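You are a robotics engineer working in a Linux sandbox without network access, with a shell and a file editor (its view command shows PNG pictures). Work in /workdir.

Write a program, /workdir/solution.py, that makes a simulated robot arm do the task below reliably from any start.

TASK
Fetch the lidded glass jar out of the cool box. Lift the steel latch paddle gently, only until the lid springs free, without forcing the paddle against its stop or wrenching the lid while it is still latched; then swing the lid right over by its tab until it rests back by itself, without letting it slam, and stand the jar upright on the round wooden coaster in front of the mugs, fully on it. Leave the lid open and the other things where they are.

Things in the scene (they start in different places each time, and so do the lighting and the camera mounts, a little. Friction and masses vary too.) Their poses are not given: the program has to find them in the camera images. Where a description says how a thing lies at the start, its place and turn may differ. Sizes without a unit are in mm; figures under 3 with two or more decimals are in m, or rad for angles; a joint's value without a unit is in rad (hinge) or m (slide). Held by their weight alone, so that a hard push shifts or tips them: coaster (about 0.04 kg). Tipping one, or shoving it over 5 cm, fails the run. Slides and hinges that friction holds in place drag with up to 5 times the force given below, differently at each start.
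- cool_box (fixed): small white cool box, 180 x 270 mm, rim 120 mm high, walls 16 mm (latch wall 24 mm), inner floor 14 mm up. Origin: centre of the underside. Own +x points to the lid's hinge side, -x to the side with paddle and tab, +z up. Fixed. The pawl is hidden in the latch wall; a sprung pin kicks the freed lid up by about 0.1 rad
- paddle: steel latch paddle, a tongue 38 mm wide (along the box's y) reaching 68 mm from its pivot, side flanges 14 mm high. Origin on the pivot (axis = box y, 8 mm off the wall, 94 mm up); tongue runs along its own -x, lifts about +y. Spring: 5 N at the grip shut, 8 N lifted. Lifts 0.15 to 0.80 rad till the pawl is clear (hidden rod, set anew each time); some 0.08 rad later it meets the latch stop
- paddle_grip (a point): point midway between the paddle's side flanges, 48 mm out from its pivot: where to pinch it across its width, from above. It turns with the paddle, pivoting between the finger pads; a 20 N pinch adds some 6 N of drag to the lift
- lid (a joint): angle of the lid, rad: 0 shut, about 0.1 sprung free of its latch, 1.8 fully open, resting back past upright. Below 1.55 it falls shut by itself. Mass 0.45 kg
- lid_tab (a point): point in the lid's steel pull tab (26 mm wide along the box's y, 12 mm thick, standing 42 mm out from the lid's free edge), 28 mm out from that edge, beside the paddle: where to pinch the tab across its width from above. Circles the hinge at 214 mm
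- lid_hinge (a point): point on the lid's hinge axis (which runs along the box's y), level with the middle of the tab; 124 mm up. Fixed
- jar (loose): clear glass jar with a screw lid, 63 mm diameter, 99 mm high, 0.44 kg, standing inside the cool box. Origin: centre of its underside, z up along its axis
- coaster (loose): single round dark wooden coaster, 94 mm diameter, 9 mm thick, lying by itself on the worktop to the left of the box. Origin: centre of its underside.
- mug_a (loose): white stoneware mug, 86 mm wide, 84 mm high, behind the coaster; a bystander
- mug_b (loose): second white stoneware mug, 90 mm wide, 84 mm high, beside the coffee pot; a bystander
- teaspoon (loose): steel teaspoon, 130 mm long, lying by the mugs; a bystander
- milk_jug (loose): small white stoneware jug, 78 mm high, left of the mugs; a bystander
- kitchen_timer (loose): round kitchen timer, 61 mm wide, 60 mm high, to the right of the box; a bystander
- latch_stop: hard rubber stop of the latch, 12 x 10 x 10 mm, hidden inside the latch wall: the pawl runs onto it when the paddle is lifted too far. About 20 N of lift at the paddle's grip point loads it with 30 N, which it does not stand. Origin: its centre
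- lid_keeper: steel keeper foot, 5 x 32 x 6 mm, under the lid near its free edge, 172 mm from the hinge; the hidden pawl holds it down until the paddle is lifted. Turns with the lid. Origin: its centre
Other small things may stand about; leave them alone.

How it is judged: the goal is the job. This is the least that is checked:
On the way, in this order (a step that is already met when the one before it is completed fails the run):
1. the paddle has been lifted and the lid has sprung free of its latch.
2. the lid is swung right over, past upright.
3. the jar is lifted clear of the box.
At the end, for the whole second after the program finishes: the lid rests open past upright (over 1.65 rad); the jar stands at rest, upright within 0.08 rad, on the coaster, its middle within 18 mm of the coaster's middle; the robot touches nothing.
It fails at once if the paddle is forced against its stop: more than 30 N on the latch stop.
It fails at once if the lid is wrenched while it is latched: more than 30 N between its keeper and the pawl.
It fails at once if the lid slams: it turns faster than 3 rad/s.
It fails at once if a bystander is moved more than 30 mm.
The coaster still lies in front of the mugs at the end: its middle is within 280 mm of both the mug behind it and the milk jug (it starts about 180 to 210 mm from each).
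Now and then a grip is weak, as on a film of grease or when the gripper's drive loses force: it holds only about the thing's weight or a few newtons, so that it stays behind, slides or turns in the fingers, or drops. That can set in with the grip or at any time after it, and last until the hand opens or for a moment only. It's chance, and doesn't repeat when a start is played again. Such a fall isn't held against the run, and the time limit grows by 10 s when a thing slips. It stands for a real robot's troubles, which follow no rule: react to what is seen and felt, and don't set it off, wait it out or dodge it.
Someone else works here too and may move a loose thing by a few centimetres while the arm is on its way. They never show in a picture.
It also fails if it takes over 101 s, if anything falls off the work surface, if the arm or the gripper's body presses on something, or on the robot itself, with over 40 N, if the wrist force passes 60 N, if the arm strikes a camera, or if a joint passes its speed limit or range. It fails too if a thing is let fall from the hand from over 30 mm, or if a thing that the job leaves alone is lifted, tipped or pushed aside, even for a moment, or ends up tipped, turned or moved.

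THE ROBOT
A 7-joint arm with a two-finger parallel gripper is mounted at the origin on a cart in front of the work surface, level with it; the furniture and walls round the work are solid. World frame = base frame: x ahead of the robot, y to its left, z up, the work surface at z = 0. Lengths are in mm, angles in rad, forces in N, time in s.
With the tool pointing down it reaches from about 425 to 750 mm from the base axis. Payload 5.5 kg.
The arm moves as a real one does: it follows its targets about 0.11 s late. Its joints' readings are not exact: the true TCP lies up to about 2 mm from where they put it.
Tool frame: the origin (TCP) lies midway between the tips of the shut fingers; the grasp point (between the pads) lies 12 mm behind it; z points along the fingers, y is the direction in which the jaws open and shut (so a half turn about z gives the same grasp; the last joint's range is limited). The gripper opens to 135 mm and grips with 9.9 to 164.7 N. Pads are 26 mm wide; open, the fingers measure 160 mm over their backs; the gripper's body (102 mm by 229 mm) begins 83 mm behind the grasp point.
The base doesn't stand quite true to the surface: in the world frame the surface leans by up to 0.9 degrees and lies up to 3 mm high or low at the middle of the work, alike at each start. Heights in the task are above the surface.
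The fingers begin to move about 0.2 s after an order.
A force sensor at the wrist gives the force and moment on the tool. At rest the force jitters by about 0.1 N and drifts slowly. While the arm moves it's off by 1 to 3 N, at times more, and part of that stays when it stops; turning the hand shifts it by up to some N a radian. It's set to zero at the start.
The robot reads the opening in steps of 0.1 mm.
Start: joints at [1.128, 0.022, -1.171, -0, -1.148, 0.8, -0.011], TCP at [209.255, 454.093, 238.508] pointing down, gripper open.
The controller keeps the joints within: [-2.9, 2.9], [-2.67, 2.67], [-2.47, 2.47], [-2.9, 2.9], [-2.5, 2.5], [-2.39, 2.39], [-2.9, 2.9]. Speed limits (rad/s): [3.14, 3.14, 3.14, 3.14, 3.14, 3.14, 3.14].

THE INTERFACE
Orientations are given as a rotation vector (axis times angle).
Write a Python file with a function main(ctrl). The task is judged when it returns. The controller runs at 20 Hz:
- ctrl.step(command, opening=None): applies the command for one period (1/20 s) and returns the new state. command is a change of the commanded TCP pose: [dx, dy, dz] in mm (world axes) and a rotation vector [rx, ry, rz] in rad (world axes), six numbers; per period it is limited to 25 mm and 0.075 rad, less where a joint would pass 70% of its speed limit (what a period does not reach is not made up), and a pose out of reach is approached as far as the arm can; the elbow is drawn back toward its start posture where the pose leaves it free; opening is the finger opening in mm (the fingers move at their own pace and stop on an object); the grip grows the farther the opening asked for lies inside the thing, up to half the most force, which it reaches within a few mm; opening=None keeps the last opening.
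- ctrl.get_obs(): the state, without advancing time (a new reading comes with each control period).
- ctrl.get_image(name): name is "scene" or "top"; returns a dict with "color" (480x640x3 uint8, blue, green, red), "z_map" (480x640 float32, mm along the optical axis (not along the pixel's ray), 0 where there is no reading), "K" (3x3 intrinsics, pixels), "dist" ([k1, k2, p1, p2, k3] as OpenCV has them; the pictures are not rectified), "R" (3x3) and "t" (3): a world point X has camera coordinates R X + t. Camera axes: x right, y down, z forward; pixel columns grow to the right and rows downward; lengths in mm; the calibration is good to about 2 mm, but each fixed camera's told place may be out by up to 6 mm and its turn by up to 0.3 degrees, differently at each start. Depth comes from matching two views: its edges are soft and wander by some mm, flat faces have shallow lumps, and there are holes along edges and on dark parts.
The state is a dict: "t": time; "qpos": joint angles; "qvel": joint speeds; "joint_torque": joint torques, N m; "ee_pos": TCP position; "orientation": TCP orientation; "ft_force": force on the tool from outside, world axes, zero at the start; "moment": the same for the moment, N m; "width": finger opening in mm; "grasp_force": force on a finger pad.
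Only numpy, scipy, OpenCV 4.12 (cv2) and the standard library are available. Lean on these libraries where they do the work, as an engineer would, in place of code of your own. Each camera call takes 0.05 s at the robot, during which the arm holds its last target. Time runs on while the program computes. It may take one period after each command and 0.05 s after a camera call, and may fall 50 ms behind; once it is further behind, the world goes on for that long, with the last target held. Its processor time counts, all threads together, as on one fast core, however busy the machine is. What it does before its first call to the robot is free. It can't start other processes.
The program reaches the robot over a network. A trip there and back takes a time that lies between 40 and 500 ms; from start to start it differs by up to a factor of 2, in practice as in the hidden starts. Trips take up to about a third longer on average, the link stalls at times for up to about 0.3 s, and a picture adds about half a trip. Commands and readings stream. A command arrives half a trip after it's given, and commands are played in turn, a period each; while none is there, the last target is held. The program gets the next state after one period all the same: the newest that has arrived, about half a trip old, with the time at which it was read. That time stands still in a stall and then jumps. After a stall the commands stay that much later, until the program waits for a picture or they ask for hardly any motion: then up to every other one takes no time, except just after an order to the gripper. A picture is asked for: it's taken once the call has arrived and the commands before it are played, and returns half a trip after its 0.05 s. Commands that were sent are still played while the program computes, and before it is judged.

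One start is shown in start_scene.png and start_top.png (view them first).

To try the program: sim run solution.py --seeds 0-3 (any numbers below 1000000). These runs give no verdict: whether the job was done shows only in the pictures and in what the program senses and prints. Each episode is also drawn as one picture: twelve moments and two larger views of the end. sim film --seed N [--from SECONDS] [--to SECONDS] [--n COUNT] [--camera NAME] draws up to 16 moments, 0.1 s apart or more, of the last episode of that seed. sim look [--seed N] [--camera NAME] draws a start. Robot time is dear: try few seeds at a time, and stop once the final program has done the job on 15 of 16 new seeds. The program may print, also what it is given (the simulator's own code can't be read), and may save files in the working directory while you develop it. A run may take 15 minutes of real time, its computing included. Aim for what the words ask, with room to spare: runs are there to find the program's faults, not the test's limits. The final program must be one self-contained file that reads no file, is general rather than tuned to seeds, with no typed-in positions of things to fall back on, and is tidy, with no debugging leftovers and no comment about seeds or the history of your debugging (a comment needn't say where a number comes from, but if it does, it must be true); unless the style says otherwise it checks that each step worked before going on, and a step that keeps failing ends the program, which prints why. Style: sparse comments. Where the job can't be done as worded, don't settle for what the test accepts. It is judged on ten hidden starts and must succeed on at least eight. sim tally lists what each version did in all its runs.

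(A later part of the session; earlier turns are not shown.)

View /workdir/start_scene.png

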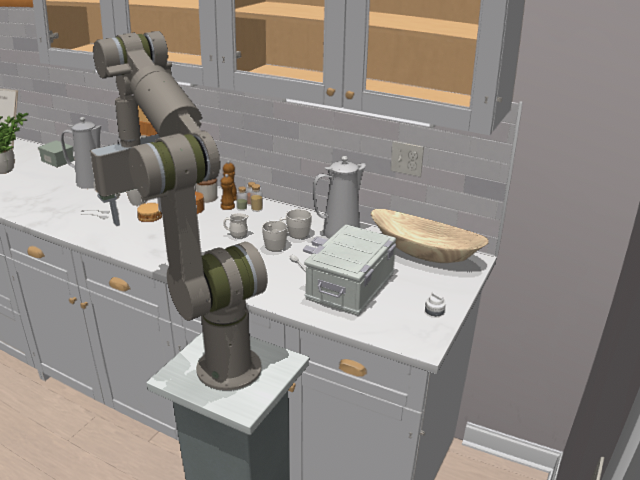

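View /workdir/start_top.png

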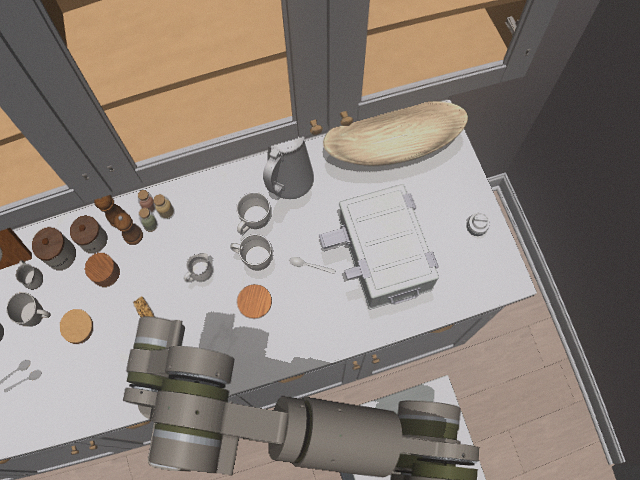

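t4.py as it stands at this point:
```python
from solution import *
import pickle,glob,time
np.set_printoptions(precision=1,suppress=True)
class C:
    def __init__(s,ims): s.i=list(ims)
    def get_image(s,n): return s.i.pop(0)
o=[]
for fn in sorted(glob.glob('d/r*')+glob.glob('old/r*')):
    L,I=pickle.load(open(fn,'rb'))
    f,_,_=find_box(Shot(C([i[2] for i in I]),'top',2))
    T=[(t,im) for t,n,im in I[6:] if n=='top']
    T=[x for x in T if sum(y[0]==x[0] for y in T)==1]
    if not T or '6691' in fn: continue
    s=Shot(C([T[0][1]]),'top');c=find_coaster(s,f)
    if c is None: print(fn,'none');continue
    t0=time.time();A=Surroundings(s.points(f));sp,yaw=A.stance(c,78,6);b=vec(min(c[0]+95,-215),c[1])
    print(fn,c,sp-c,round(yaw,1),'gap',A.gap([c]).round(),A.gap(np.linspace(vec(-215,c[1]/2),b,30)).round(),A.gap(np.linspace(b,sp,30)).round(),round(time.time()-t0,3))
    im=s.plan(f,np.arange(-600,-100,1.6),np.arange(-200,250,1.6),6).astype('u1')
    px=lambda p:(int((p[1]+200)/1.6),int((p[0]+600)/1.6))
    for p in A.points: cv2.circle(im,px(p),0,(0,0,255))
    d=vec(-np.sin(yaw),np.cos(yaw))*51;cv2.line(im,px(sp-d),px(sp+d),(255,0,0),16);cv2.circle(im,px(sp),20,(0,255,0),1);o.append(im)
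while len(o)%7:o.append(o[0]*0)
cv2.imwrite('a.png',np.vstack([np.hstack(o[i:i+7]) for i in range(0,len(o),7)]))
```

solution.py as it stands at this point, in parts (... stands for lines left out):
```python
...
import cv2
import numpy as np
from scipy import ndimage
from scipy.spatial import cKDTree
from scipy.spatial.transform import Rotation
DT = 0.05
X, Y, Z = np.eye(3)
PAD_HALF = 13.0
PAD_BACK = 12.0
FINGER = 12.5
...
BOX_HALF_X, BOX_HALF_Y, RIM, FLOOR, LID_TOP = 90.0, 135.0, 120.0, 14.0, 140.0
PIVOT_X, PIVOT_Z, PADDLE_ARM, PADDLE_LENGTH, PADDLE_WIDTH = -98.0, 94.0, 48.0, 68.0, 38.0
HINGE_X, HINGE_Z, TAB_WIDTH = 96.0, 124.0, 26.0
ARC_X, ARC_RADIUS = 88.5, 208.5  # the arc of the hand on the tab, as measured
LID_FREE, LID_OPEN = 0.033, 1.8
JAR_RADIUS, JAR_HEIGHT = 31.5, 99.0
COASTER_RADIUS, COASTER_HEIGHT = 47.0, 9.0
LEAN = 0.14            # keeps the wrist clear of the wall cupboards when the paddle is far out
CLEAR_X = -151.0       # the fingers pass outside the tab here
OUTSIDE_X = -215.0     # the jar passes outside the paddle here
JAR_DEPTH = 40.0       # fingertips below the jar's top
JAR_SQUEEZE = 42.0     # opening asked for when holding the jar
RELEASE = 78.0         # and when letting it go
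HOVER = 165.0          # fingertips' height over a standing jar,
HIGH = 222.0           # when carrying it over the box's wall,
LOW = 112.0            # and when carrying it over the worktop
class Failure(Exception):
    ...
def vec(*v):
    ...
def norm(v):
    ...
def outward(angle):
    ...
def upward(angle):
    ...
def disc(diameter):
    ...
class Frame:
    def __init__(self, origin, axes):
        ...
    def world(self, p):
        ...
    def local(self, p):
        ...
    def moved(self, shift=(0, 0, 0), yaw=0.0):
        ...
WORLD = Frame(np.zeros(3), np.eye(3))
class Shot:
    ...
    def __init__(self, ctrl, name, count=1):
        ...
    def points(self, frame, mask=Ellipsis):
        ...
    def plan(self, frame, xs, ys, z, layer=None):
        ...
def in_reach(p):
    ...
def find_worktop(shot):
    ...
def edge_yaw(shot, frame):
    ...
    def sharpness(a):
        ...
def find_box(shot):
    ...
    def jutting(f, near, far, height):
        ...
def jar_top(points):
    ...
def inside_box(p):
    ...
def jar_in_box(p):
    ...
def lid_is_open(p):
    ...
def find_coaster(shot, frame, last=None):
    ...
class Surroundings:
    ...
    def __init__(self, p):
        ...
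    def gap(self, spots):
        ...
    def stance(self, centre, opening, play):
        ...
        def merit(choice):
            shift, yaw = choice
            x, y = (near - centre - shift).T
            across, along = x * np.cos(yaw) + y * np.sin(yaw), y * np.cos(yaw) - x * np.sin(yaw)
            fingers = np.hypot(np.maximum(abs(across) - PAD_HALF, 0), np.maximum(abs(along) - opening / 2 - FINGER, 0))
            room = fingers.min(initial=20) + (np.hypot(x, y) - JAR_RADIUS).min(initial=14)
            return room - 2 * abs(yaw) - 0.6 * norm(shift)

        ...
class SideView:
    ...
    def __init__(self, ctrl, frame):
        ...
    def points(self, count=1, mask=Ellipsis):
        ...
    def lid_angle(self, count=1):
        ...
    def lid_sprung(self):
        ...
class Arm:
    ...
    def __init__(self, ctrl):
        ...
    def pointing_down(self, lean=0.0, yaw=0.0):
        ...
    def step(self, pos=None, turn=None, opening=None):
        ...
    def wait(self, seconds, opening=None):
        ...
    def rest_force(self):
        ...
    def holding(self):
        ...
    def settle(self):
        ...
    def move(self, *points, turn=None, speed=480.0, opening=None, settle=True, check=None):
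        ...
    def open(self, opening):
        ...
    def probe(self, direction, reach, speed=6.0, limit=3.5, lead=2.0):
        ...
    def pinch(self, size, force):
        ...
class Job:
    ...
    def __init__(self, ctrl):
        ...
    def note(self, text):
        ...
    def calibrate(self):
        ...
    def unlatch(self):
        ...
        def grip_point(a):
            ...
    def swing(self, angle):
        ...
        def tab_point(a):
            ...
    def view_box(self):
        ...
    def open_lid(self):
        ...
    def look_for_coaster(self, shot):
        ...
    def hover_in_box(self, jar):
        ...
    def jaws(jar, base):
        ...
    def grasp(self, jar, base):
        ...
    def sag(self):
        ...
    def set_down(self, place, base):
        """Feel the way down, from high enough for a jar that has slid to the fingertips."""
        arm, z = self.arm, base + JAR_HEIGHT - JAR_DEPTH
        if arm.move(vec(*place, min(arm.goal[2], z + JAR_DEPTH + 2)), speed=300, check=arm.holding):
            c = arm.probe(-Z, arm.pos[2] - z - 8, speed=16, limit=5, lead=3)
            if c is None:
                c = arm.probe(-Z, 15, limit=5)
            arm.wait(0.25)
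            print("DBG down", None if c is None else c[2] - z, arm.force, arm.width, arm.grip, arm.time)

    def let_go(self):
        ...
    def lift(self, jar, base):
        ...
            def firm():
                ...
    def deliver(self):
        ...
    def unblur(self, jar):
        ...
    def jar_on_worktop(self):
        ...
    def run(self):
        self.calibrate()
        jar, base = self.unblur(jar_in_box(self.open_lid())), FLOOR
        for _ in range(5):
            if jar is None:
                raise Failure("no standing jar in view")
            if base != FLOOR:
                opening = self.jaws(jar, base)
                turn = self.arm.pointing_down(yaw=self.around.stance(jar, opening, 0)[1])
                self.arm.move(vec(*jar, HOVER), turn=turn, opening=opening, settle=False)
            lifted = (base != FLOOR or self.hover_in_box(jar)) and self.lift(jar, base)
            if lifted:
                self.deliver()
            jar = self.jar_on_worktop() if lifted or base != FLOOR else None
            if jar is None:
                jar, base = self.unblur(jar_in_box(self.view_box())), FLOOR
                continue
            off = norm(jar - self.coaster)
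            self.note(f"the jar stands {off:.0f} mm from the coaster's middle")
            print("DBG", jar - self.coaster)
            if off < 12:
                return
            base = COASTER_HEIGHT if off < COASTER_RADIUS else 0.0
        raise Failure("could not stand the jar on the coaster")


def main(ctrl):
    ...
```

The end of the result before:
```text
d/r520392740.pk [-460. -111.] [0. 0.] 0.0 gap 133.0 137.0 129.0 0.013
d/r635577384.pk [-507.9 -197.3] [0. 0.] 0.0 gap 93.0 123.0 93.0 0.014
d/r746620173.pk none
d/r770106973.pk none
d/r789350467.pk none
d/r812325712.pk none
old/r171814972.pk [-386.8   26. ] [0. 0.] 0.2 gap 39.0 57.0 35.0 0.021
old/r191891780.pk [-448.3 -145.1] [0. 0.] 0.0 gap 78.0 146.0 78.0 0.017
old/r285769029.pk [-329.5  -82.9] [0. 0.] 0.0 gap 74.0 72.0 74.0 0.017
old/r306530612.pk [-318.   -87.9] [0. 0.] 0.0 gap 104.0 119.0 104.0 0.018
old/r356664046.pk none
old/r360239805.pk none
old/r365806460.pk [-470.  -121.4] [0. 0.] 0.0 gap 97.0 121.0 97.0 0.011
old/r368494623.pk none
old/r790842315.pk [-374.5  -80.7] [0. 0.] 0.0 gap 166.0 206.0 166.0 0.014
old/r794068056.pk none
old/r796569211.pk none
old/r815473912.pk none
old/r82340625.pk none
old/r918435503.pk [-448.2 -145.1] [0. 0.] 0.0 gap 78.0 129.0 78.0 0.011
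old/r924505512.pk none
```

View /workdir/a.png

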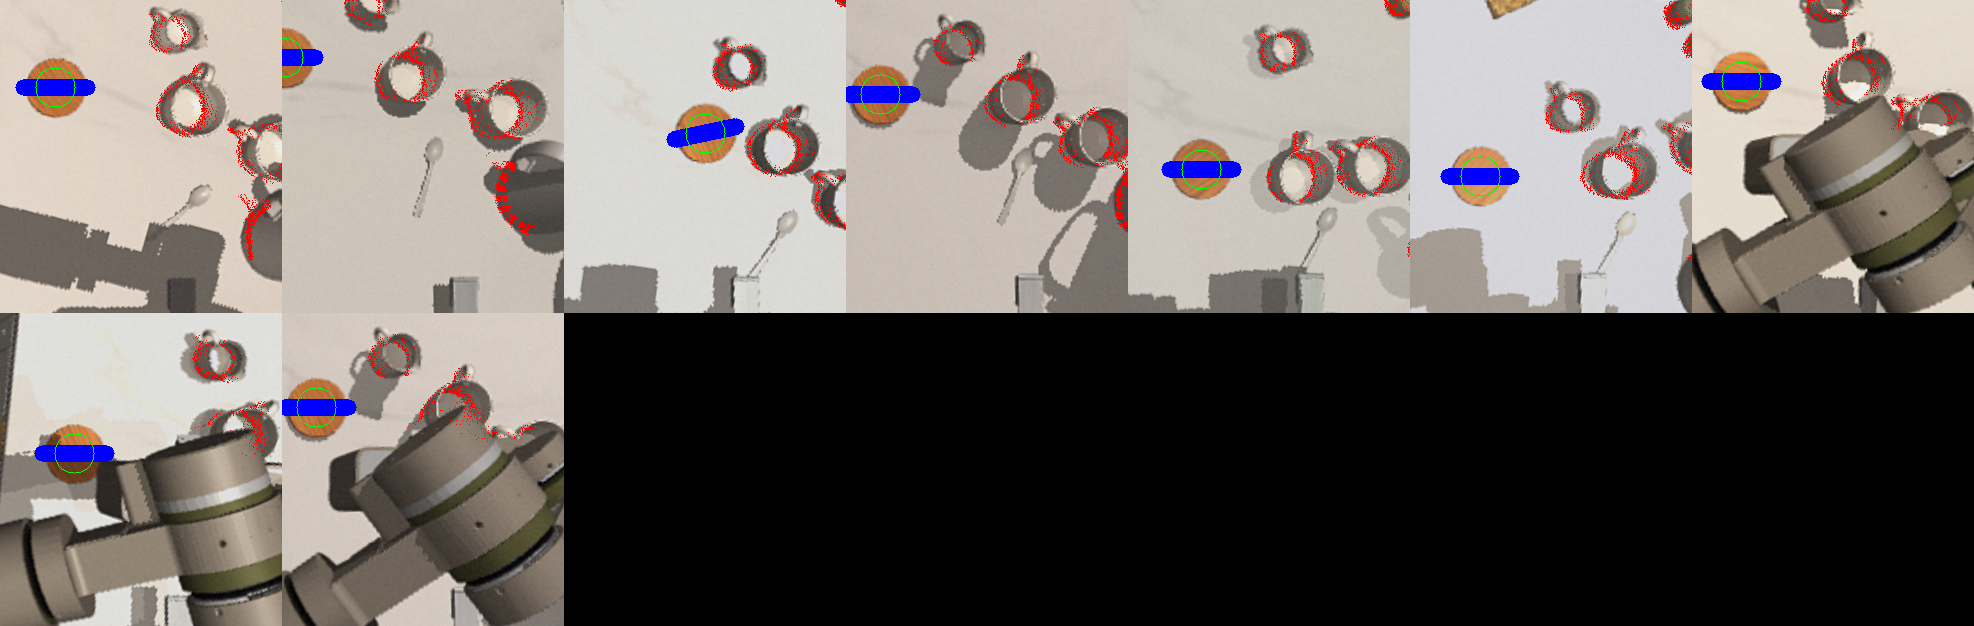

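```bash
cd /workdir; sed -i "s/^    T=\[(t,im) for t,n,im in I\[6:\] if n=='top'\]/    T=[(a[0],a[2]) for p,a,b in zip(I[5:],I[6:],I[7:]) if a[1]=='top' and b[1]=='scene' and a[0]==b[0] and p[0]!=a[0]]/" t4.py; python3 t4.py
```

View /workdir/a.png

```text
d/r520392740.pk [-460. -111.] [0. 0.] 0.0 gap 133.0 137.0 129.0 0.017
d/r635577384.pk [-507.9 -197.3] [0. 0.] 0.0 gap 93.0 123.0 93.0 0.017
d/r746620173.pk [-395.7  -22.8] [0. 0.] 0.0 gap 74.0 108.0 74.0 0.016
d/r770106973.pk [-383.8  -98. ] [0. 0.] 0.0 gap 77.0 110.0 77.0 0.017
d/r789350467.pk [-374.  -22.] [0. 0.] 0.0 gap 106.0 65.0 72.0 0.016
d/r812325712.pk [-304.4    6. ] [0. 0.] -1.0 gap 13.0 65.0 13.0 0.014
old/r171814972.pk [-386.8   26. ] [0. 0.] 0.2 gap 39.0 57.0 35.0 0.014
old/r191891780.pk [-448.3 -145.1] [0. 0.] 0.0 gap 78.0 146.0 78.0 0.011
old/r285769029.pk [-329.5  -82.9] [0. 0.] 0.0 gap 74.0 72.0 74.0 0.012
old/r306530612.pk [-318.   -87.9] [0. 0.] 0.0 gap 104.0 119.0 104.0 0.012
old/r356664046.pk [-371.5   20.3] [0. 0.] 0.0 gap 70.0 97.0 69.0 0.011
old/r360239805.pk [-369.6  -50. ] [0. 0.] 0.0 gap 106.0 152.0 106.0 0.01
old/r365806460.pk [-470.  -121.4] [0. 0.] 0.0 gap 100.0 122.0 100.0 0.01
old/r368494623.pk [-284.   -66.3] [0. 0.] 0.0 gap 132.0 124.0 132.0 0.011
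old/r790842315.pk [-374.6  -81. ] [0. 0.] 0.0 gap 178.0 204.0 178.0 0.011
old/r794068056.pk [-292.2  -62.9] [0. 0.] 0.0 gap 93.0 111.0 93.0 0.012
old/r796569211.pk [-362.2   28. ] [0. 0.] 0.0 gap 55.0 92.0 55.0 0.018
old/r815473912.pk [-304.1  -84.6] [0. 0.] 0.0 gap 158.0 156.0 158.0 0.016
old/r82340625.pk [-371.5   20.3] [0. 0.] 0.0 gap 74.0 101.0 73.0 0.012
old/r918435503.pk [-448.3 -145.1] [0. 0.] 0.0 gap 78.0 145.0 78.0 0.011
old/r924505512.pk [-366.   14.] [0. 0.] -0.6 gap 35.0 78.0 35.0 0.013
```

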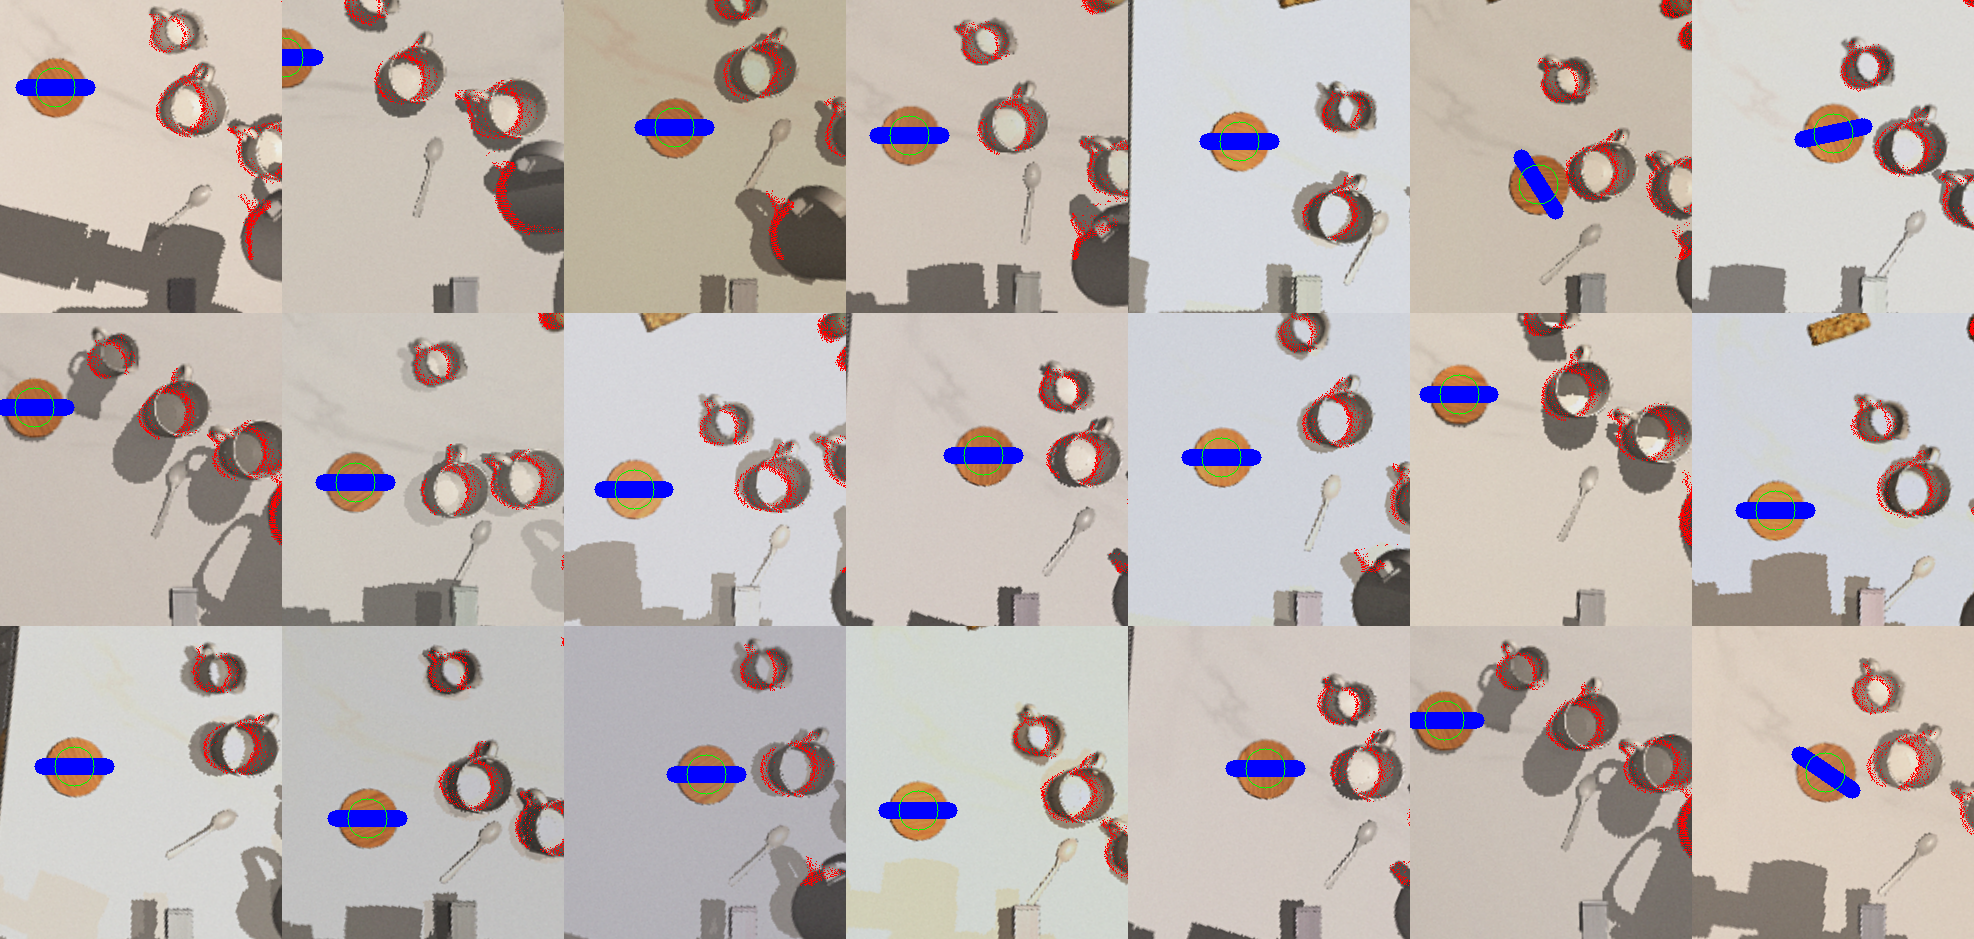

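```bash
cd /workdir; cp solution.py solution_dbg.bak; python3 - <<'E'
import re
s=open('solution.py').read()
s=''.join(l for l in s.splitlines(True) if 'DBG' not in l)
def rep(a,b):
    global s
    assert s.count(a)==1,a
    s=s.replace(a,b)
rep("min(initial=14)","min(initial=18)")
rep('''            c = arm.probe(-Z, arm.pos[2] - z - 8, speed=16, limit=5, lead=3)
            if c is None:
                c = arm.probe(-Z, 15, limit=5)
''','''            if arm.probe(-Z, arm.pos[2] - z - 8, speed=16, limit=5, lead=3) is None:
                arm.probe(-Z, 15, limit=5)
''')
rep("            if off < 12:\n","            if off < 12:\n")
open('solution.py','w').write(s)
E
cat solution.py
```

```text
"""Unlatch the cool box, swing its lid open and stand the jar on the coaster."""
import cv2
import numpy as np
from scipy import ndimage
from scipy.spatial import cKDTree
from scipy.spatial.transform import Rotation

DT = 0.05
X, Y, Z = np.eye(3)
PAD_HALF = 13.0
PAD_BACK = 12.0
FINGER = 12.5

# Dimensions in the box's own frame, mm.
BOX_HALF_X, BOX_HALF_Y, RIM, FLOOR, LID_TOP = 90.0, 135.0, 120.0, 14.0, 140.0
PIVOT_X, PIVOT_Z, PADDLE_ARM, PADDLE_LENGTH, PADDLE_WIDTH = -98.0, 94.0, 48.0, 68.0, 38.0
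HINGE_X, HINGE_Z, TAB_WIDTH = 96.0, 124.0, 26.0
ARC_X, ARC_RADIUS = 88.5, 208.5  # the arc of the hand on the tab, as measured
LID_FREE, LID_OPEN = 0.033, 1.8
JAR_RADIUS, JAR_HEIGHT = 31.5, 99.0
COASTER_RADIUS, COASTER_HEIGHT = 47.0, 9.0

LEAN = 0.14            # keeps the wrist clear of the wall cupboards when the paddle is far out
CLEAR_X = -151.0       # the fingers pass outside the tab here
OUTSIDE_X = -215.0     # the jar passes outside the paddle here
JAR_DEPTH = 40.0       # fingertips below the jar's top
JAR_SQUEEZE = 42.0     # opening asked for when holding the jar
RELEASE = 78.0         # and when letting it go
HOVER = 165.0          # fingertips' height over a standing jar,
HIGH = 222.0           # when carrying it over the box's wall,
LOW = 112.0            # and when carrying it over the worktop


class Failure(Exception):
    pass


def vec(*v):
    return np.array(v, float)


def norm(v):
    return float(np.linalg.norm(v))


def outward(angle):
    """From the pivot along the paddle or the lid, lifted by this angle."""
    return vec(-np.cos(angle), 0, np.sin(angle))


def upward(angle):
    return outward(angle + np.pi / 2)


def disc(diameter):
    return cv2.getStructuringElement(cv2.MORPH_ELLIPSE, (diameter, diameter))


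class Frame:
    def __init__(self, origin, axes):
        self.origin, self.axes = origin, axes

    def world(self, p):
        return p @ self.axes.T + self.origin

    def local(self, p):
        return (p - self.origin) @ self.axes

    def moved(self, shift=(0, 0, 0), yaw=0.0):
        return Frame(self.world(vec(*shift)), self.axes @ Rotation.from_rotvec(yaw * Z).as_matrix())


WORLD = Frame(np.zeros(3), np.eye(3))


class Shot:
    """A picture, or the mean of several, from one camera."""
    rays = {}

    def __init__(self, ctrl, name, count=1):
        images = [ctrl.get_image(name) for _ in range(count)]
        self.K, self.dist, self.R, self.t = (np.array(images[0][k], float) for k in ("K", "dist", "R", "t"))
        self.color = sum(i["color"].astype(np.float32) for i in images) / count
        hits = sum((i["z_map"] > 0).astype(np.float32) for i in images)
        self.depth = sum(i["z_map"] for i in images) / np.where(hits > 0, hits, np.float32("nan"))
        if name not in self.rays:
            pixels = np.mgrid[:640, :480].T.astype(np.float32).reshape(-1, 1, 2)
            flat = cv2.undistortPoints(pixels, self.K, self.dist).reshape(480, 640, 2)
            self.rays[name] = np.dstack([flat, np.ones((480, 640), np.float32)])
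        self.ray, self.eye = self.rays[name], -self.t @ self.R

    def points(self, frame, mask=Ellipsis):
        turn = (self.R @ frame.axes).astype(np.float32)
        eye = frame.local(self.eye).astype(np.float32)
        return (self.ray[mask] * self.depth[mask][..., None]) @ turn + eye

    def plan(self, frame, xs, ys, z, layer=None):
        """The picture resampled on a level plane; rows follow xs, columns ys."""
        gx, gy = np.meshgrid(xs, ys, indexing="ij")
        cam = frame.world(np.dstack([gx, gy, np.full(gx.shape, z)])) @ self.R.T + self.t
        flat = cam[..., :2] / cam[..., 2:]
        r2 = (flat ** 2).sum(-1, keepdims=True)
        flat = flat * (1 + r2 * (self.dist[0] + r2 * (self.dist[1] + r2 * self.dist[4])))
        pixels = (flat * np.diag(self.K)[:2] + self.K[:2, 2]).astype(np.float32)
        return cv2.remap(self.color if layer is None else layer, pixels, None, cv2.INTER_LINEAR)


def in_reach(p):
    return (p[..., 0] > 250) & (np.hypot(p[..., 0], p[..., 1]) < 850)


def find_worktop(shot):
    p = shot.points(WORLD)[::3, ::3]
    p = p[in_reach(p) & (p[..., 0] > 300) & (abs(p[..., 2]) < 25)].astype(float)
    rows, keep = np.c_[p[:, :2], np.ones(len(p))], np.ones(len(p), bool)
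    for _ in range(5):
        plane = np.linalg.lstsq(rows[keep], p[keep, 2], rcond=None)[0]
        keep = abs(rows @ plane - p[:, 2]) < 6
    return Frame(plane[2] * Z, Rotation.from_rotvec([plane[1], -plane[0], 0]).as_matrix())


def edge_yaw(shot, frame):
    """The small turn of the frame that lines it up best with the lid's edges and ribs."""
    xs, ys = np.arange(-110.0, 110), np.arange(-150.0, 150)
    grey = cv2.GaussianBlur(np.log(shot.plan(frame, xs, ys, LID_TOP).mean(-1) + 20), (0, 0), 1.0)
    gx, gy = (np.clip(g, -0.02, 0.02).ravel() for g in np.gradient(grey))
    px, py = (g.ravel() for g in np.meshgrid(xs, ys, indexing="ij"))

    def sharpness(a):
        total = 0.0
        for across, g in ((px + a * py, gx), (py - a * px, gy)):
            profile = np.bincount(((across + 200) * 4).astype(int), g)
            total += (ndimage.gaussian_filter1d(profile, 4) ** 2).sum()
        return total

    turns = np.linspace(-0.06, 0.06, 41)
    return turns[np.argmax([sharpness(a) for a in turns])]


def find_box(shot):
    """The box's frame as this camera sees it, and the y of the paddle and of the tab in it."""
    worktop = find_worktop(shot)
    p = shot.points(worktop)
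    high = (in_reach(p) & (abs(p[..., 2] - LID_TOP) < 16)).astype(np.uint8)
    high = cv2.morphologyEx(cv2.morphologyEx(high, cv2.MORPH_CLOSE, disc(3)), cv2.MORPH_OPEN, disc(19))
    labels, count = ndimage.label(high)
    if not count:
        raise Failure("no cool box in view")
    lid = p[(labels == 1 + np.argmax(np.bincount(labels.ravel())[1:])) & np.isfinite(shot.depth)]
    centre, size, turn = cv2.minAreaRect(np.ascontiguousarray(lid[:, :2]))
    if abs(min(size) - 2 * BOX_HALF_X) > 35 or abs(max(size) - 2 * BOX_HALF_Y) > 35:
        raise Failure("no lid of the cool box's size in view")
    frame = worktop.moved((*centre, 0), np.radians(turn + 90 * (size[0] > size[1])))
    frame = frame.moved(yaw=edge_yaw(shot, frame))

    def jutting(f, near, far, height):
        q = shot.points(f)
        return q[(q[..., 0] < -near) & (q[..., 0] > -far) & (abs(q[..., 1]) < 120) & (abs(q[..., 2] - height) < 13)]

    frame = max((frame, frame.moved(yaw=np.pi)), key=lambda f: len(jutting(f, 115, 160, PIVOT_Z)))
    paddle, tab = jutting(frame, 135, 160, PIVOT_Z), jutting(frame, 105, 130, HINGE_Z + 6)
    if len(paddle) < 20 or len(tab) < 12:
        raise Failure("the paddle or the tab is not in view")
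    return frame, float(np.median(paddle[:, 1])), float(np.median(tab[:, 1]))


def jar_top(points):
    """The middle of the jar's lid among points at about its height, or None."""
    xy = points[:, :2]
    if len(xy) < 80:
        return None
    tree = cKDTree(xy)
    centre = xy[::4][np.argmax(tree.query_ball_point(xy[::4], JAR_RADIUS, return_length=True))]
    for _ in range(6):
        near = xy[tree.query_ball_point(centre, JAR_RADIUS + 5)]
        centre = near.mean(0)
    spread = np.sqrt(np.linalg.eigvalsh(np.cov(near.T)))
    return centre.astype(float) if len(near) > 80 and spread[0] > 9.5 else None


def inside_box(p):
    return (p[..., 0] > -56) & (p[..., 0] < 64) & (abs(p[..., 1]) < 108)


def jar_in_box(p):
    return jar_top(p[inside_box(p) & (abs(p[..., 2] - FLOOR - JAR_HEIGHT) < 13)])


def lid_is_open(p):
    out, up = HINGE_X - p[..., 0], p[..., 2] - HINGE_Z
    lid = (abs(p[..., 1]) < 120) & (abs(np.hypot(out, up) - 130) < 45) & (up > 0)
    return np.count_nonzero(abs(np.arctan2(up[lid], out[lid]) - LID_OPEN) < 0.15) > 150


def find_coaster(shot, frame, last=None):
    """The flat wooden disc nearest to the box; near its last place, part of its rim will do."""
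    cell, level = 2.0, COASTER_HEIGHT - 3
    if last is None:
        xs, ys, needed = np.arange(-760, -100, cell), np.arange(-380, 300, cell), 0.6
    else:
        xs, ys, needed = *(c + np.arange(-130, 130, cell) for c in last), 0.22
    blue, _, red = cv2.split(shot.plan(frame, xs, ys, level))
    height = shot.plan(frame, xs, ys, level, np.ascontiguousarray(shot.points(frame)[..., 2]))
    warmth = (red - blue) / (red + blue + 10)
    wood = np.clip((warmth - np.nanmedian(warmth[abs(height) < 12]) - 0.1) / 0.16, 0, 1) * ~(abs(height) > 60)
    beyond = np.hypot(*np.mgrid[-28:29, -28:29]) * cell - COASTER_RADIUS
    inner, outer = (beyond > -5) & (beyond < 0), (beyond > 0) & (beyond < 5)
    match = cv2.filter2D(wood, -1, inner / inner.sum() - 2 * outer / outer.sum(), borderType=cv2.BORDER_CONSTANT)
    peaks = np.argwhere((match > needed) & (match == ndimage.maximum_filter(match, 41)))
    found = []
    for row, col in peaks[((peaks >= 28) & (peaks < np.array(match.shape) - 28)).all(1)]:
        window = np.s_[row - 28:row + 29, col - 28:col + 29]
        if np.nanpercentile(height[window][inner & (wood[window] > 0.5)], 25) < 19:
            best = ndimage.center_of_mass(np.maximum(match[window] - 0.8 * match[row, col], 0))
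            found.append(vec(xs[row], ys[col]) + cell * (vec(*best) - 28))
    return min(found, key=lambda c: norm(c if last is None else c - last), default=None)


class Surroundings:
    """What stands on the worktop to the left of the box, seen before the jar comes out."""

    def __init__(self, p):
        self.heights = p[..., 2]
        tall = (p[..., 2] > 30) & (p[..., 2] < 135) & (p[..., 0] < -185) & (p[..., 0] > -800) & (abs(p[..., 1]) < 450)
        self.points = p[cv2.morphologyEx(tall.astype(np.uint8), cv2.MORPH_OPEN, disc(3)) > 0][:, :2]

    def gap(self, spots):
        """The least room between a jar at any of the spots and its neighbours."""
        return cKDTree(self.points).query(spots)[0].min() - JAR_RADIUS

    def stance(self, centre, opening, play):
        """A spot within play of the centre, and a turn of the jaws, that keep clear of neighbours."""
        near = self.points[np.hypot(*(self.points - centre).T) < 130]

        def merit(choice):
            shift, yaw = choice
            x, y = (near - centre - shift).T
            across, along = x * np.cos(yaw) + y * np.sin(yaw), y * np.cos(yaw) - x * np.sin(yaw)
            fingers = np.hypot(np.maximum(abs(across) - PAD_HALF, 0), np.maximum(abs(along) - opening / 2 - FINGER, 0))
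            room = fingers.min(initial=20) + (np.hypot(x, y) - JAR_RADIUS).min(initial=18)
            return room - 2 * abs(yaw) - 0.6 * norm(shift)

        shifts = [np.zeros(2)] + [play * vec(np.cos(a), np.sin(a)) for a in np.arange(8) * np.pi / 4]
        shift, yaw = max(((s, a) for s in shifts for a in np.linspace(-1.4, 1.4, 15)), key=merit)
        return centre + shift, yaw


class SideView:
    """The scene camera, which still sees the box when the arm hides it from above."""

    def __init__(self, ctrl, frame):
        self.ctrl = ctrl
        shot = Shot(ctrl, "scene", 4)
        p = shot.points(frame)
        p = p[(abs(p[..., 0]) < 115) & (abs(p[..., 1]) < 160) & (abs(p[..., 2] - LID_TOP) < 22)]
        if len(p) < 500:
            raise Failure("the scene camera does not see the lid")
        top = np.median(p[:, 2])
        middle = np.percentile(p[abs(p[:, 2] - top) < 7, :2], [8, 92], axis=0).mean(0)
        self.frame = frame.moved((*middle, top - LID_TOP))
        p = shot.points(self.frame)
        self.mask = (abs(p[..., 0] + 20) < 60) & (abs(p[..., 1] - 15) < 110) & (abs(p[..., 2] - LID_TOP) < 12)
        self.shut = p[self.mask][:, 2]

    def points(self, count=1, mask=Ellipsis):
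        return Shot(self.ctrl, "scene", count).points(self.frame, mask)

    def lid_angle(self, count=1):
        """Small lid angles, from the rise over the picture of the shut lid."""
        p = self.points(count, self.mask)
        angles = (p[:, 2] - self.shut) / np.maximum(HINGE_X - p[:, 0], 30)
        angles = angles[(angles > -0.1) & (angles < 0.35)]
        if len(angles) < 0.5 * len(p):
            raise Failure("the lid is neither open nor lying on the box")
        return float(np.median(angles))

    def lid_sprung(self):
        angle = self.lid_angle()
        if 0.018 < angle < 0.06:
            angle = (angle + 3 * self.lid_angle(3)) / 4
        return angle > LID_FREE


class Arm:
    """Motion and sensing in a chosen frame."""

    def __init__(self, ctrl):
        self.ctrl, self.frame = ctrl, WORLD
        self.obs = ctrl.get_obs()
        self.target = np.array(self.obs["ee_pos"], float)
        self.turn = Rotation.from_rotvec(self.obs["orientation"])

    goal = property(lambda self: self.frame.local(self.target))
    pos = property(lambda self: self.frame.local(self.obs["ee_pos"]))
    force = property(lambda self: self.obs["ft_force"] @ self.frame.axes)
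    width = property(lambda self: self.obs["width"])
    grip = property(lambda self: self.obs["grasp_force"])
    time = property(lambda self: self.obs["t"])

    def pointing_down(self, lean=0.0, yaw=0.0):
        """The jaws turned by yaw from the frame's y, the wrist leaning back toward the robot."""
        options = [Rotation.from_matrix(self.frame.axes * signs) for signs in ([1, -1, -1], [-1, 1, -1])]
        square = min(options, key=lambda r: (r * self.turn.inv()).magnitude())
        axis = self.frame.axes[:, 0]
        back = Rotation.from_rotvec(lean * axis * np.sign(np.cross(Z, axis) @ self.target))
        return back * Rotation.from_rotvec(yaw * self.frame.axes[:, 2]) * square

    def step(self, pos=None, turn=None, opening=None):
        target = self.target if pos is None else self.frame.world(pos)
        turn = self.turn if turn is None else turn
        self.obs = self.ctrl.step(np.r_[target - self.target, (turn * self.turn.inv()).as_rotvec()], opening)
        self.target, self.turn = target, turn

    def wait(self, seconds, opening=None):
        end = self.time + seconds
        while self.time < end - 0.01:
            self.step(opening=opening)

    def rest_force(self):
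        readings = []
        for _ in range(3):
            self.step()
            readings.append(self.force)
        return np.mean(readings, 0)

    def holding(self):
        return JAR_SQUEEZE + 3 < self.width < 2 * JAR_RADIUS + 8

    def settle(self):
        end = self.time + 1.5
        while self.time < end:
            self.step()
            if norm(self.pos - self.goal) < 2 and abs(self.obs["qvel"]).max() < 0.03:
                return True
        return False

    def move(self, *points, turn=None, speed=480.0, opening=None, settle=True, check=None):
        """Go smoothly through the points; False if check() says to stop on the way."""
        route = np.array([self.goal, *points])
        start = self.turn
        swing = np.zeros(3) if turn is None else (turn * start.inv()).as_rotvec()
        legs = np.maximum(np.linalg.norm(np.diff(route, axis=0), axis=1), 1e-6)
        times = np.r_[0, np.cumsum(np.maximum(1.5 * legs / speed, np.sqrt(legs / 220)))]
< truncated lines 344-365 >
... bounds the force."""
        rest = self.rest_force()
        start, origin, done = self.goal, self.pos, 0.0
        while (gone := (self.pos - origin) @ direction) < reach:
            if (rest - self.force) @ direction > limit:
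                # Unlike a sensor error, a true contact grows or shows on the pads of an empty hand.
                contact, pressed, end = self.pos, [], self.time + 0.3
                while self.time < end:
                    pressed.append((rest - self.force) @ direction)
                    self.step(start + direction * gone)
                    if max(pressed) > limit + 3 or (self.grip > 1 and not self.holding()):
                        return contact
                done, limit = gone, limit + 1
            if done > gone + 10:
                raise Failure("the arm does not follow its commands")
            done = np.clip(gone + lead, done + DT, done + speed * DT)
            self.step(start + direction * done)
        return None

    def pinch(self, size, force):
        """Close softly on a fixed part, centring on it along y. False if it is not there."""
        rest, opening, end = self.force, self.width, self.time + 8
        while abs(push := (self.force - rest)[1]) < 7 and self.grip < 1.5:
            if self.width < size - 4 or self.time > end:
                return False
            if self.grip < 0.1:
                rest = (rest + self.force) / 2
            opening = max(opening - 0.7, self.width - 5)
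            self.step(opening=opening)
        gap = max(self.width - size, 0)
        self.move(self.goal + Y * np.sign(push) * gap / 2, opening=self.width + 0.5)
        opening = size - 0.5
        for _ in range(4):
            end = self.time + 0.45
            while self.time < end or (self.width > size + 0.7 and self.time < end + 1):
                self.step(self.goal + Y * np.clip(0.008 * (self.force - rest)[1], -0.2, 0.2), opening=opening)
            if abs(self.grip - force) < 0.3 * force:
                break
            opening = max(opening - np.clip((force - self.grip) / 40, -0.5, 0.5), size - 1)
        return self.grip > 2


class Job:
    """Places are in the box's frame: `seen` as the top camera has it, `arm.frame` as touch corrects it."""

    def __init__(self, ctrl):
        self.ctrl, self.arm = ctrl, Arm(ctrl)
        shot = Shot(ctrl, "top", 2)
        self.seen, self.paddle_y, self.tab_y = find_box(shot)
        self.eye = self.seen.local(shot.eye)[:2]
        self.side = SideView(ctrl, self.seen)
        self.arm.frame = self.seen
        self.between = (self.paddle_y + self.tab_y) / 2 - 3
        self.coaster = self.around = None

    def note(self, text):
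        print(f"{self.arm.time:5.1f} s  {text}")

    def calibrate(self):
        """Touch the lid's top and free edge to remove the camera's offset."""
        arm, y = self.arm, self.between
        z = LID_TOP + 13 - arm.frame.origin[2]
        arm.move(vec(-65, y, 200), vec(-65, y, z), turn=arm.pointing_down(), opening=0)
        top = arm.probe(-Z, 30)
        if top is None:
            raise Failure("did not feel the lid's top")
        arm.frame = arm.frame.moved(Z * (top[2] - LID_TOP))
        x = -BOX_HALF_X - PAD_HALF - 18
        arm.move(arm.goal + 8 * Z, vec(x, y, LID_TOP + 8), vec(x, y, HINGE_Z))
        edge = arm.probe(X, 38)
        if edge is None:
            raise Failure("did not feel the lid's edge")
        arm.frame = arm.frame.moved(X * (edge[0] + PAD_HALF + BOX_HALF_X + 1))
        arm.move(vec(CLEAR_X, y, HINGE_Z), settle=False)

    def unlatch(self):
        """Lift the paddle in small steps, looking at the lid after each."""
        arm, slack = self.arm, 0.0

        def grip_point(a):
            return vec(PIVOT_X, self.paddle_y, PIVOT_Z - PAD_BACK - 2) + (PADDLE_ARM + slack) * outward(a)

        above = vec(CLEAR_X, self.paddle_y, PIVOT_Z + 24)
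        arm.move(above, turn=arm.pointing_down(LEAN), opening=PADDLE_WIDTH + 40, settle=False)
        arm.open(PADDLE_WIDTH + 40)
        arm.move(grip_point(0), turn=arm.pointing_down(), speed=80)
        rest = arm.rest_force()
        held = arm.pinch(PADDLE_WIDTH, 22)
        if held:
            arm.frame = arm.frame.moved(Y * (arm.goal[1] - self.paddle_y))
        angle, sprung, loads = 0.0, False, []
        while held and not sprung and angle < 1.1:
            give = np.clip(0.1 * (arm.force - rest) @ outward(angle), -0.8, 0.8)
            for _ in range(3):
                angle, slack = angle + 0.013, slack + give / 3
                arm.step(grip_point(angle))
            arm.step()
            sprung = self.side.lid_sprung()
            arm.step()
            load = (rest - arm.force) @ upward(angle)
            at_stop = load > 22 or (len(loads) > 3 and load > max(loads) + 4.5)
            held = arm.grip > 1 and not at_stop
            loads.append(load)
        self.note(f"paddle lifted {angle:.2f} rad, lid {'sprung' if sprung else 'still latched'}")
        # Pushing the paddle down could jam the pawl on the keeper, so its spring takes it back.
        for opening in np.linspace(-0.5, 0.3, 10):
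            arm.step(opening=PADDLE_WIDTH + opening)
        arm.open(PADDLE_WIDTH + 24)
        arm.move(arm.goal, turn=arm.pointing_down(LEAN), settle=False)
        over_tip = PIVOT_Z + 20 + PADDLE_LENGTH * np.sin(min(angle, 0.88))
        arm.move(vec(CLEAR_X, self.paddle_y, max(above[2], over_tip)))

    def swing(self, angle):
        """Take the freed lid over by its tab, yielding to forces across the arc."""
        arm, slack, drift = self.arm, 0.0, 0.0

        def tab_point(a):
            return vec(ARC_X, self.tab_y + drift, HINGE_Z - PAD_BACK) + (ARC_RADIUS + slack) * outward(a)

        above = tab_point(angle) + 32 * Z
        arm.move(vec(CLEAR_X, min(arm.goal[1], self.between + 15), above[2]), settle=False)
        arm.move(above, turn=arm.pointing_down(), opening=TAB_WIDTH + 26)
        arm.move(tab_point(angle), speed=100)
        rest = arm.rest_force()
        held = arm.pinch(TAB_WIDTH, 22)
        if held:
            error = arm.goal[1] - self.tab_y
            arm.frame = arm.frame.moved(Y * error / 2)
            self.tab_y, self.paddle_y = self.tab_y + error / 2, self.paddle_y - error / 2
        rate, empty = 0.0, 0
        while held and angle < LID_OPEN + 0.08:
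            push = arm.force - rest
            now = np.arctan2(arm.pos[2] + PAD_BACK - HINGE_Z, ARC_X - arm.pos[0])
            if -push @ upward(now) > (6 if now > 1.7 else 16):
                break
            rate = min(rate + 0.03, 0.45, max(0.04, 2 * (LID_OPEN - 0.02 - angle)))
            angle += rate * DT
            slack += np.clip(0.008 * push @ outward(now), -0.25, 0.25)
            drift += np.clip(0.008 * push[1], -0.25, 0.25)
            arm.step(tab_point(angle))
            empty = empty + 1 if arm.grip < 1 else 0
            held = empty < 4
        self.note(f"lid swung to {angle:.2f} rad" if held else f"lost the tab at {angle:.2f} rad")
        if held and angle < 1.7:
            for a in np.arange(angle, 0.11, -0.02):
                arm.step(tab_point(a))
            arm.settle()
        arm.open(TAB_WIDTH + 20)
        arm.move(arm.goal + 45 * Z, settle=False)

    def view_box(self):
        """Top camera points with the arm swung aside, to the box's left."""
        bearing = np.arctan2(self.seen.origin[1], self.seen.origin[0]) + 0.68
        self.arm.move(self.arm.frame.local(vec(490 * np.cos(bearing), 490 * np.sin(bearing), 250)))
        return Shot(self.ctrl, "top", 2).points(self.seen)

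    def open_lid(self):
        for attempt in range(4):
            if attempt == 0 or self.side.lid_angle(3) < LID_FREE:
                self.unlatch()
            angle = self.side.lid_angle(3)
            if angle > LID_FREE:
                self.swing(angle)
                view = self.view_box()
                if lid_is_open(view):
                    return view
        raise Failure("could not get the lid open")

    def look_for_coaster(self, shot):
        found = find_coaster(shot, self.seen, self.coaster)
        if found is not None:
            self.coaster = found
        return found is not None

    def hover_in_box(self, jar):
        """Go over the jar; False if the scene camera sees that it was moved meanwhile."""
        before = jar_in_box(self.side.points())
        self.arm.move(vec(*jar, HOVER), opening=self.jaws(jar, FLOOR))
        if self.coaster is None:
            shot = Shot(self.ctrl, "top")
            self.around = Surroundings(shot.points(self.seen))
            if not self.look_for_coaster(shot):
                raise Failure("no coaster in view")
        now = jar_in_box(self.side.points())
        return before is None or now is None or norm(now - before) < 10

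    @staticmethod
    def jaws(jar, base):
        """As wide an opening as the box's end walls leave room for."""
        if base != FLOOR:
            return 88
        room = 2 * (BOX_HALF_Y - 16 - 6 - abs(jar[1]) - FINGER)
        if room < 2 * JAR_RADIUS + 6:
            raise Failure("the jar stands too close to the box's wall for the fingers")
        return min(room, 115)

    def grasp(self, jar, base):
        arm, top = self.arm, base + JAR_HEIGHT
        arm.open(self.jaws(jar, base))
        arm.move(vec(*jar, top + 5))
        if arm.probe(-Z, 11, speed=15, limit=5, lead=3) is not None:
            return False
        arm.move(vec(*jar, top - JAR_DEPTH), speed=120)
        for opening in np.r_[np.arange(arm.width, 80, -4), np.arange(80, 56, -1.5)]:
            arm.step(opening=opening)
        end = arm.time + 1.2
        while arm.time < end and arm.grip < 60:
            arm.step(opening=JAR_SQUEEZE)
        return -8 < arm.width - 2 * JAR_RADIUS < 4

    def sag(self):
        """How far the jar has slid down in the fingers, by the scene camera."""
        hand, p = self.arm.pos, self.side.points()
        near = np.hypot(p[..., 0] - hand[0], p[..., 1] - hand[1]) < JAR_RADIUS + 9
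        near &= (p[..., 2] > RIM + 12) & (p[..., 2] < hand[2] + 20)
        bottom = hand[2] + JAR_DEPTH - JAR_HEIGHT
        return bottom - np.percentile(p[near][:, 2], 5) if np.count_nonzero(near) > 50 else 0.0

    def set_down(self, place, base):
        """Feel the way down, from high enough for a jar that has slid to the fingertips."""
        arm, z = self.arm, base + JAR_HEIGHT - JAR_DEPTH
        if arm.move(vec(*place, min(arm.goal[2], z + JAR_DEPTH + 2)), speed=300, check=arm.holding):
            if arm.probe(-Z, arm.pos[2] - z - 8, speed=16, limit=5, lead=3) is None:
                arm.probe(-Z, 15, limit=5)
            arm.wait(0.25)

    def let_go(self):
        self.arm.open(RELEASE)
        self.arm.move(vec(*self.arm.goal[:2], max(self.arm.goal[2], HOVER)), settle=False)

    def lift(self, jar, base):
        """Take the jar up; if the grip weakens or the jar slides, stand it back."""
        arm = self.arm
        if self.grasp(jar, base):
            width = arm.width

            def firm():
                return abs(arm.width - width) < 3 and arm.grip > 40

            near = base != FLOOR and norm(jar - self.coaster) < 90
            if arm.move(vec(*jar, LOW if near else HIGH), speed=200, check=firm):
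                if base != FLOOR:
                    return True
                sag = self.sag()
                arm.step()
                if sag < 15 and firm():
                    return True
            self.note("the jar slips; standing it back")
            arm.settle()
            self.set_down(jar, base)
        else:
            self.note("missed the jar")
        self.let_go()
        return False

    def deliver(self):
        """Carry the jar to the coaster, with a last look at it from close by."""
        arm = self.arm
        start, route = arm.goal[:2], []
        if arm.goal[2] > LOW + 1 and start[0] > OUTSIDE_X:
            start = start + (self.coaster - start) * (OUTSIDE_X - start[0]) / (self.coaster[0] - start[0])
            route.append(vec(*start, HIGH))
        beside = vec(min(self.coaster[0] + 95, OUTSIDE_X), self.coaster[1])
        z = LOW if self.around.gap(np.linspace(start, beside, 30)) > 25 else HOVER
        if z > arm.goal[2]:
            route.append(vec(*start, z))
        if arm.move(*route, vec(*beside, z), turn=arm.pointing_down(), speed=350, check=arm.holding):
            self.look_for_coaster(Shot(self.ctrl, "top"))
            spot, yaw = self.around.stance(self.coaster, RELEASE, 6)
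            route = [vec(*spot, z)]
            if z == LOW and self.around.gap(np.linspace(beside, spot, 30)) < 15:
                route = [vec(*beside, HOVER), vec(*spot, HOVER)]
            arm.move(*route, turn=arm.pointing_down(yaw=yaw), speed=300, settle=False, check=arm.holding)
            self.set_down(spot, COASTER_HEIGHT)
        self.note("jar set down" if arm.holding() else "dropped the jar")
        self.let_go()

    def unblur(self, jar):
        """Soft depth edges draw the jar's top toward the camera."""
        return None if jar is None else jar + 3 * (jar - self.eye) / norm(jar - self.eye)

    def jar_on_worktop(self):
        """With the arm over the box: the jar standing on the worktop, or None."""
        self.arm.move(vec(-60, -20, 215), turn=self.arm.pointing_down())
        shot = Shot(self.ctrl, "top", 2)
        if not self.look_for_coaster(shot):
            raise Failure("lost sight of the coaster")
        p = shot.points(self.seen)
        new = (abs(p[..., 2] - JAR_HEIGHT - 4) < 14) & (p[..., 0] < -BOX_HALF_X - 15) & ~(self.around.heights > 88)
        return self.unblur(jar_top(p[cv2.morphologyEx(new.astype(np.uint8), cv2.MORPH_OPEN, disc(5)) > 0]))

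    def run(self):
        self.calibrate()
        jar, base = self.unblur(jar_in_box(self.open_lid())), FLOOR
        for _ in range(5):
            if jar is None:
                raise Failure("no standing jar in view")
            if base != FLOOR:
                opening = self.jaws(jar, base)
                turn = self.arm.pointing_down(yaw=self.around.stance(jar, opening, 0)[1])
                self.arm.move(vec(*jar, HOVER), turn=turn, opening=opening, settle=False)
            lifted = (base != FLOOR or self.hover_in_box(jar)) and self.lift(jar, base)
            if lifted:
                self.deliver()
            jar = self.jar_on_worktop() if lifted or base != FLOOR else None
            if jar is None:
                jar, base = self.unblur(jar_in_box(self.view_box())), FLOOR
                continue
            off = norm(jar - self.coaster)
            self.note(f"the jar stands {off:.0f} mm from the coaster's middle")
            if off < 12:
                return
            base = COASTER_HEIGHT if off < COASTER_RADIUS else 0.0
        raise Failure("could not stand the jar on the coaster")


def main(ctrl):
    try:
        Job(ctrl).run()
    except Failure as why:
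        print("Stopped:", why)
```

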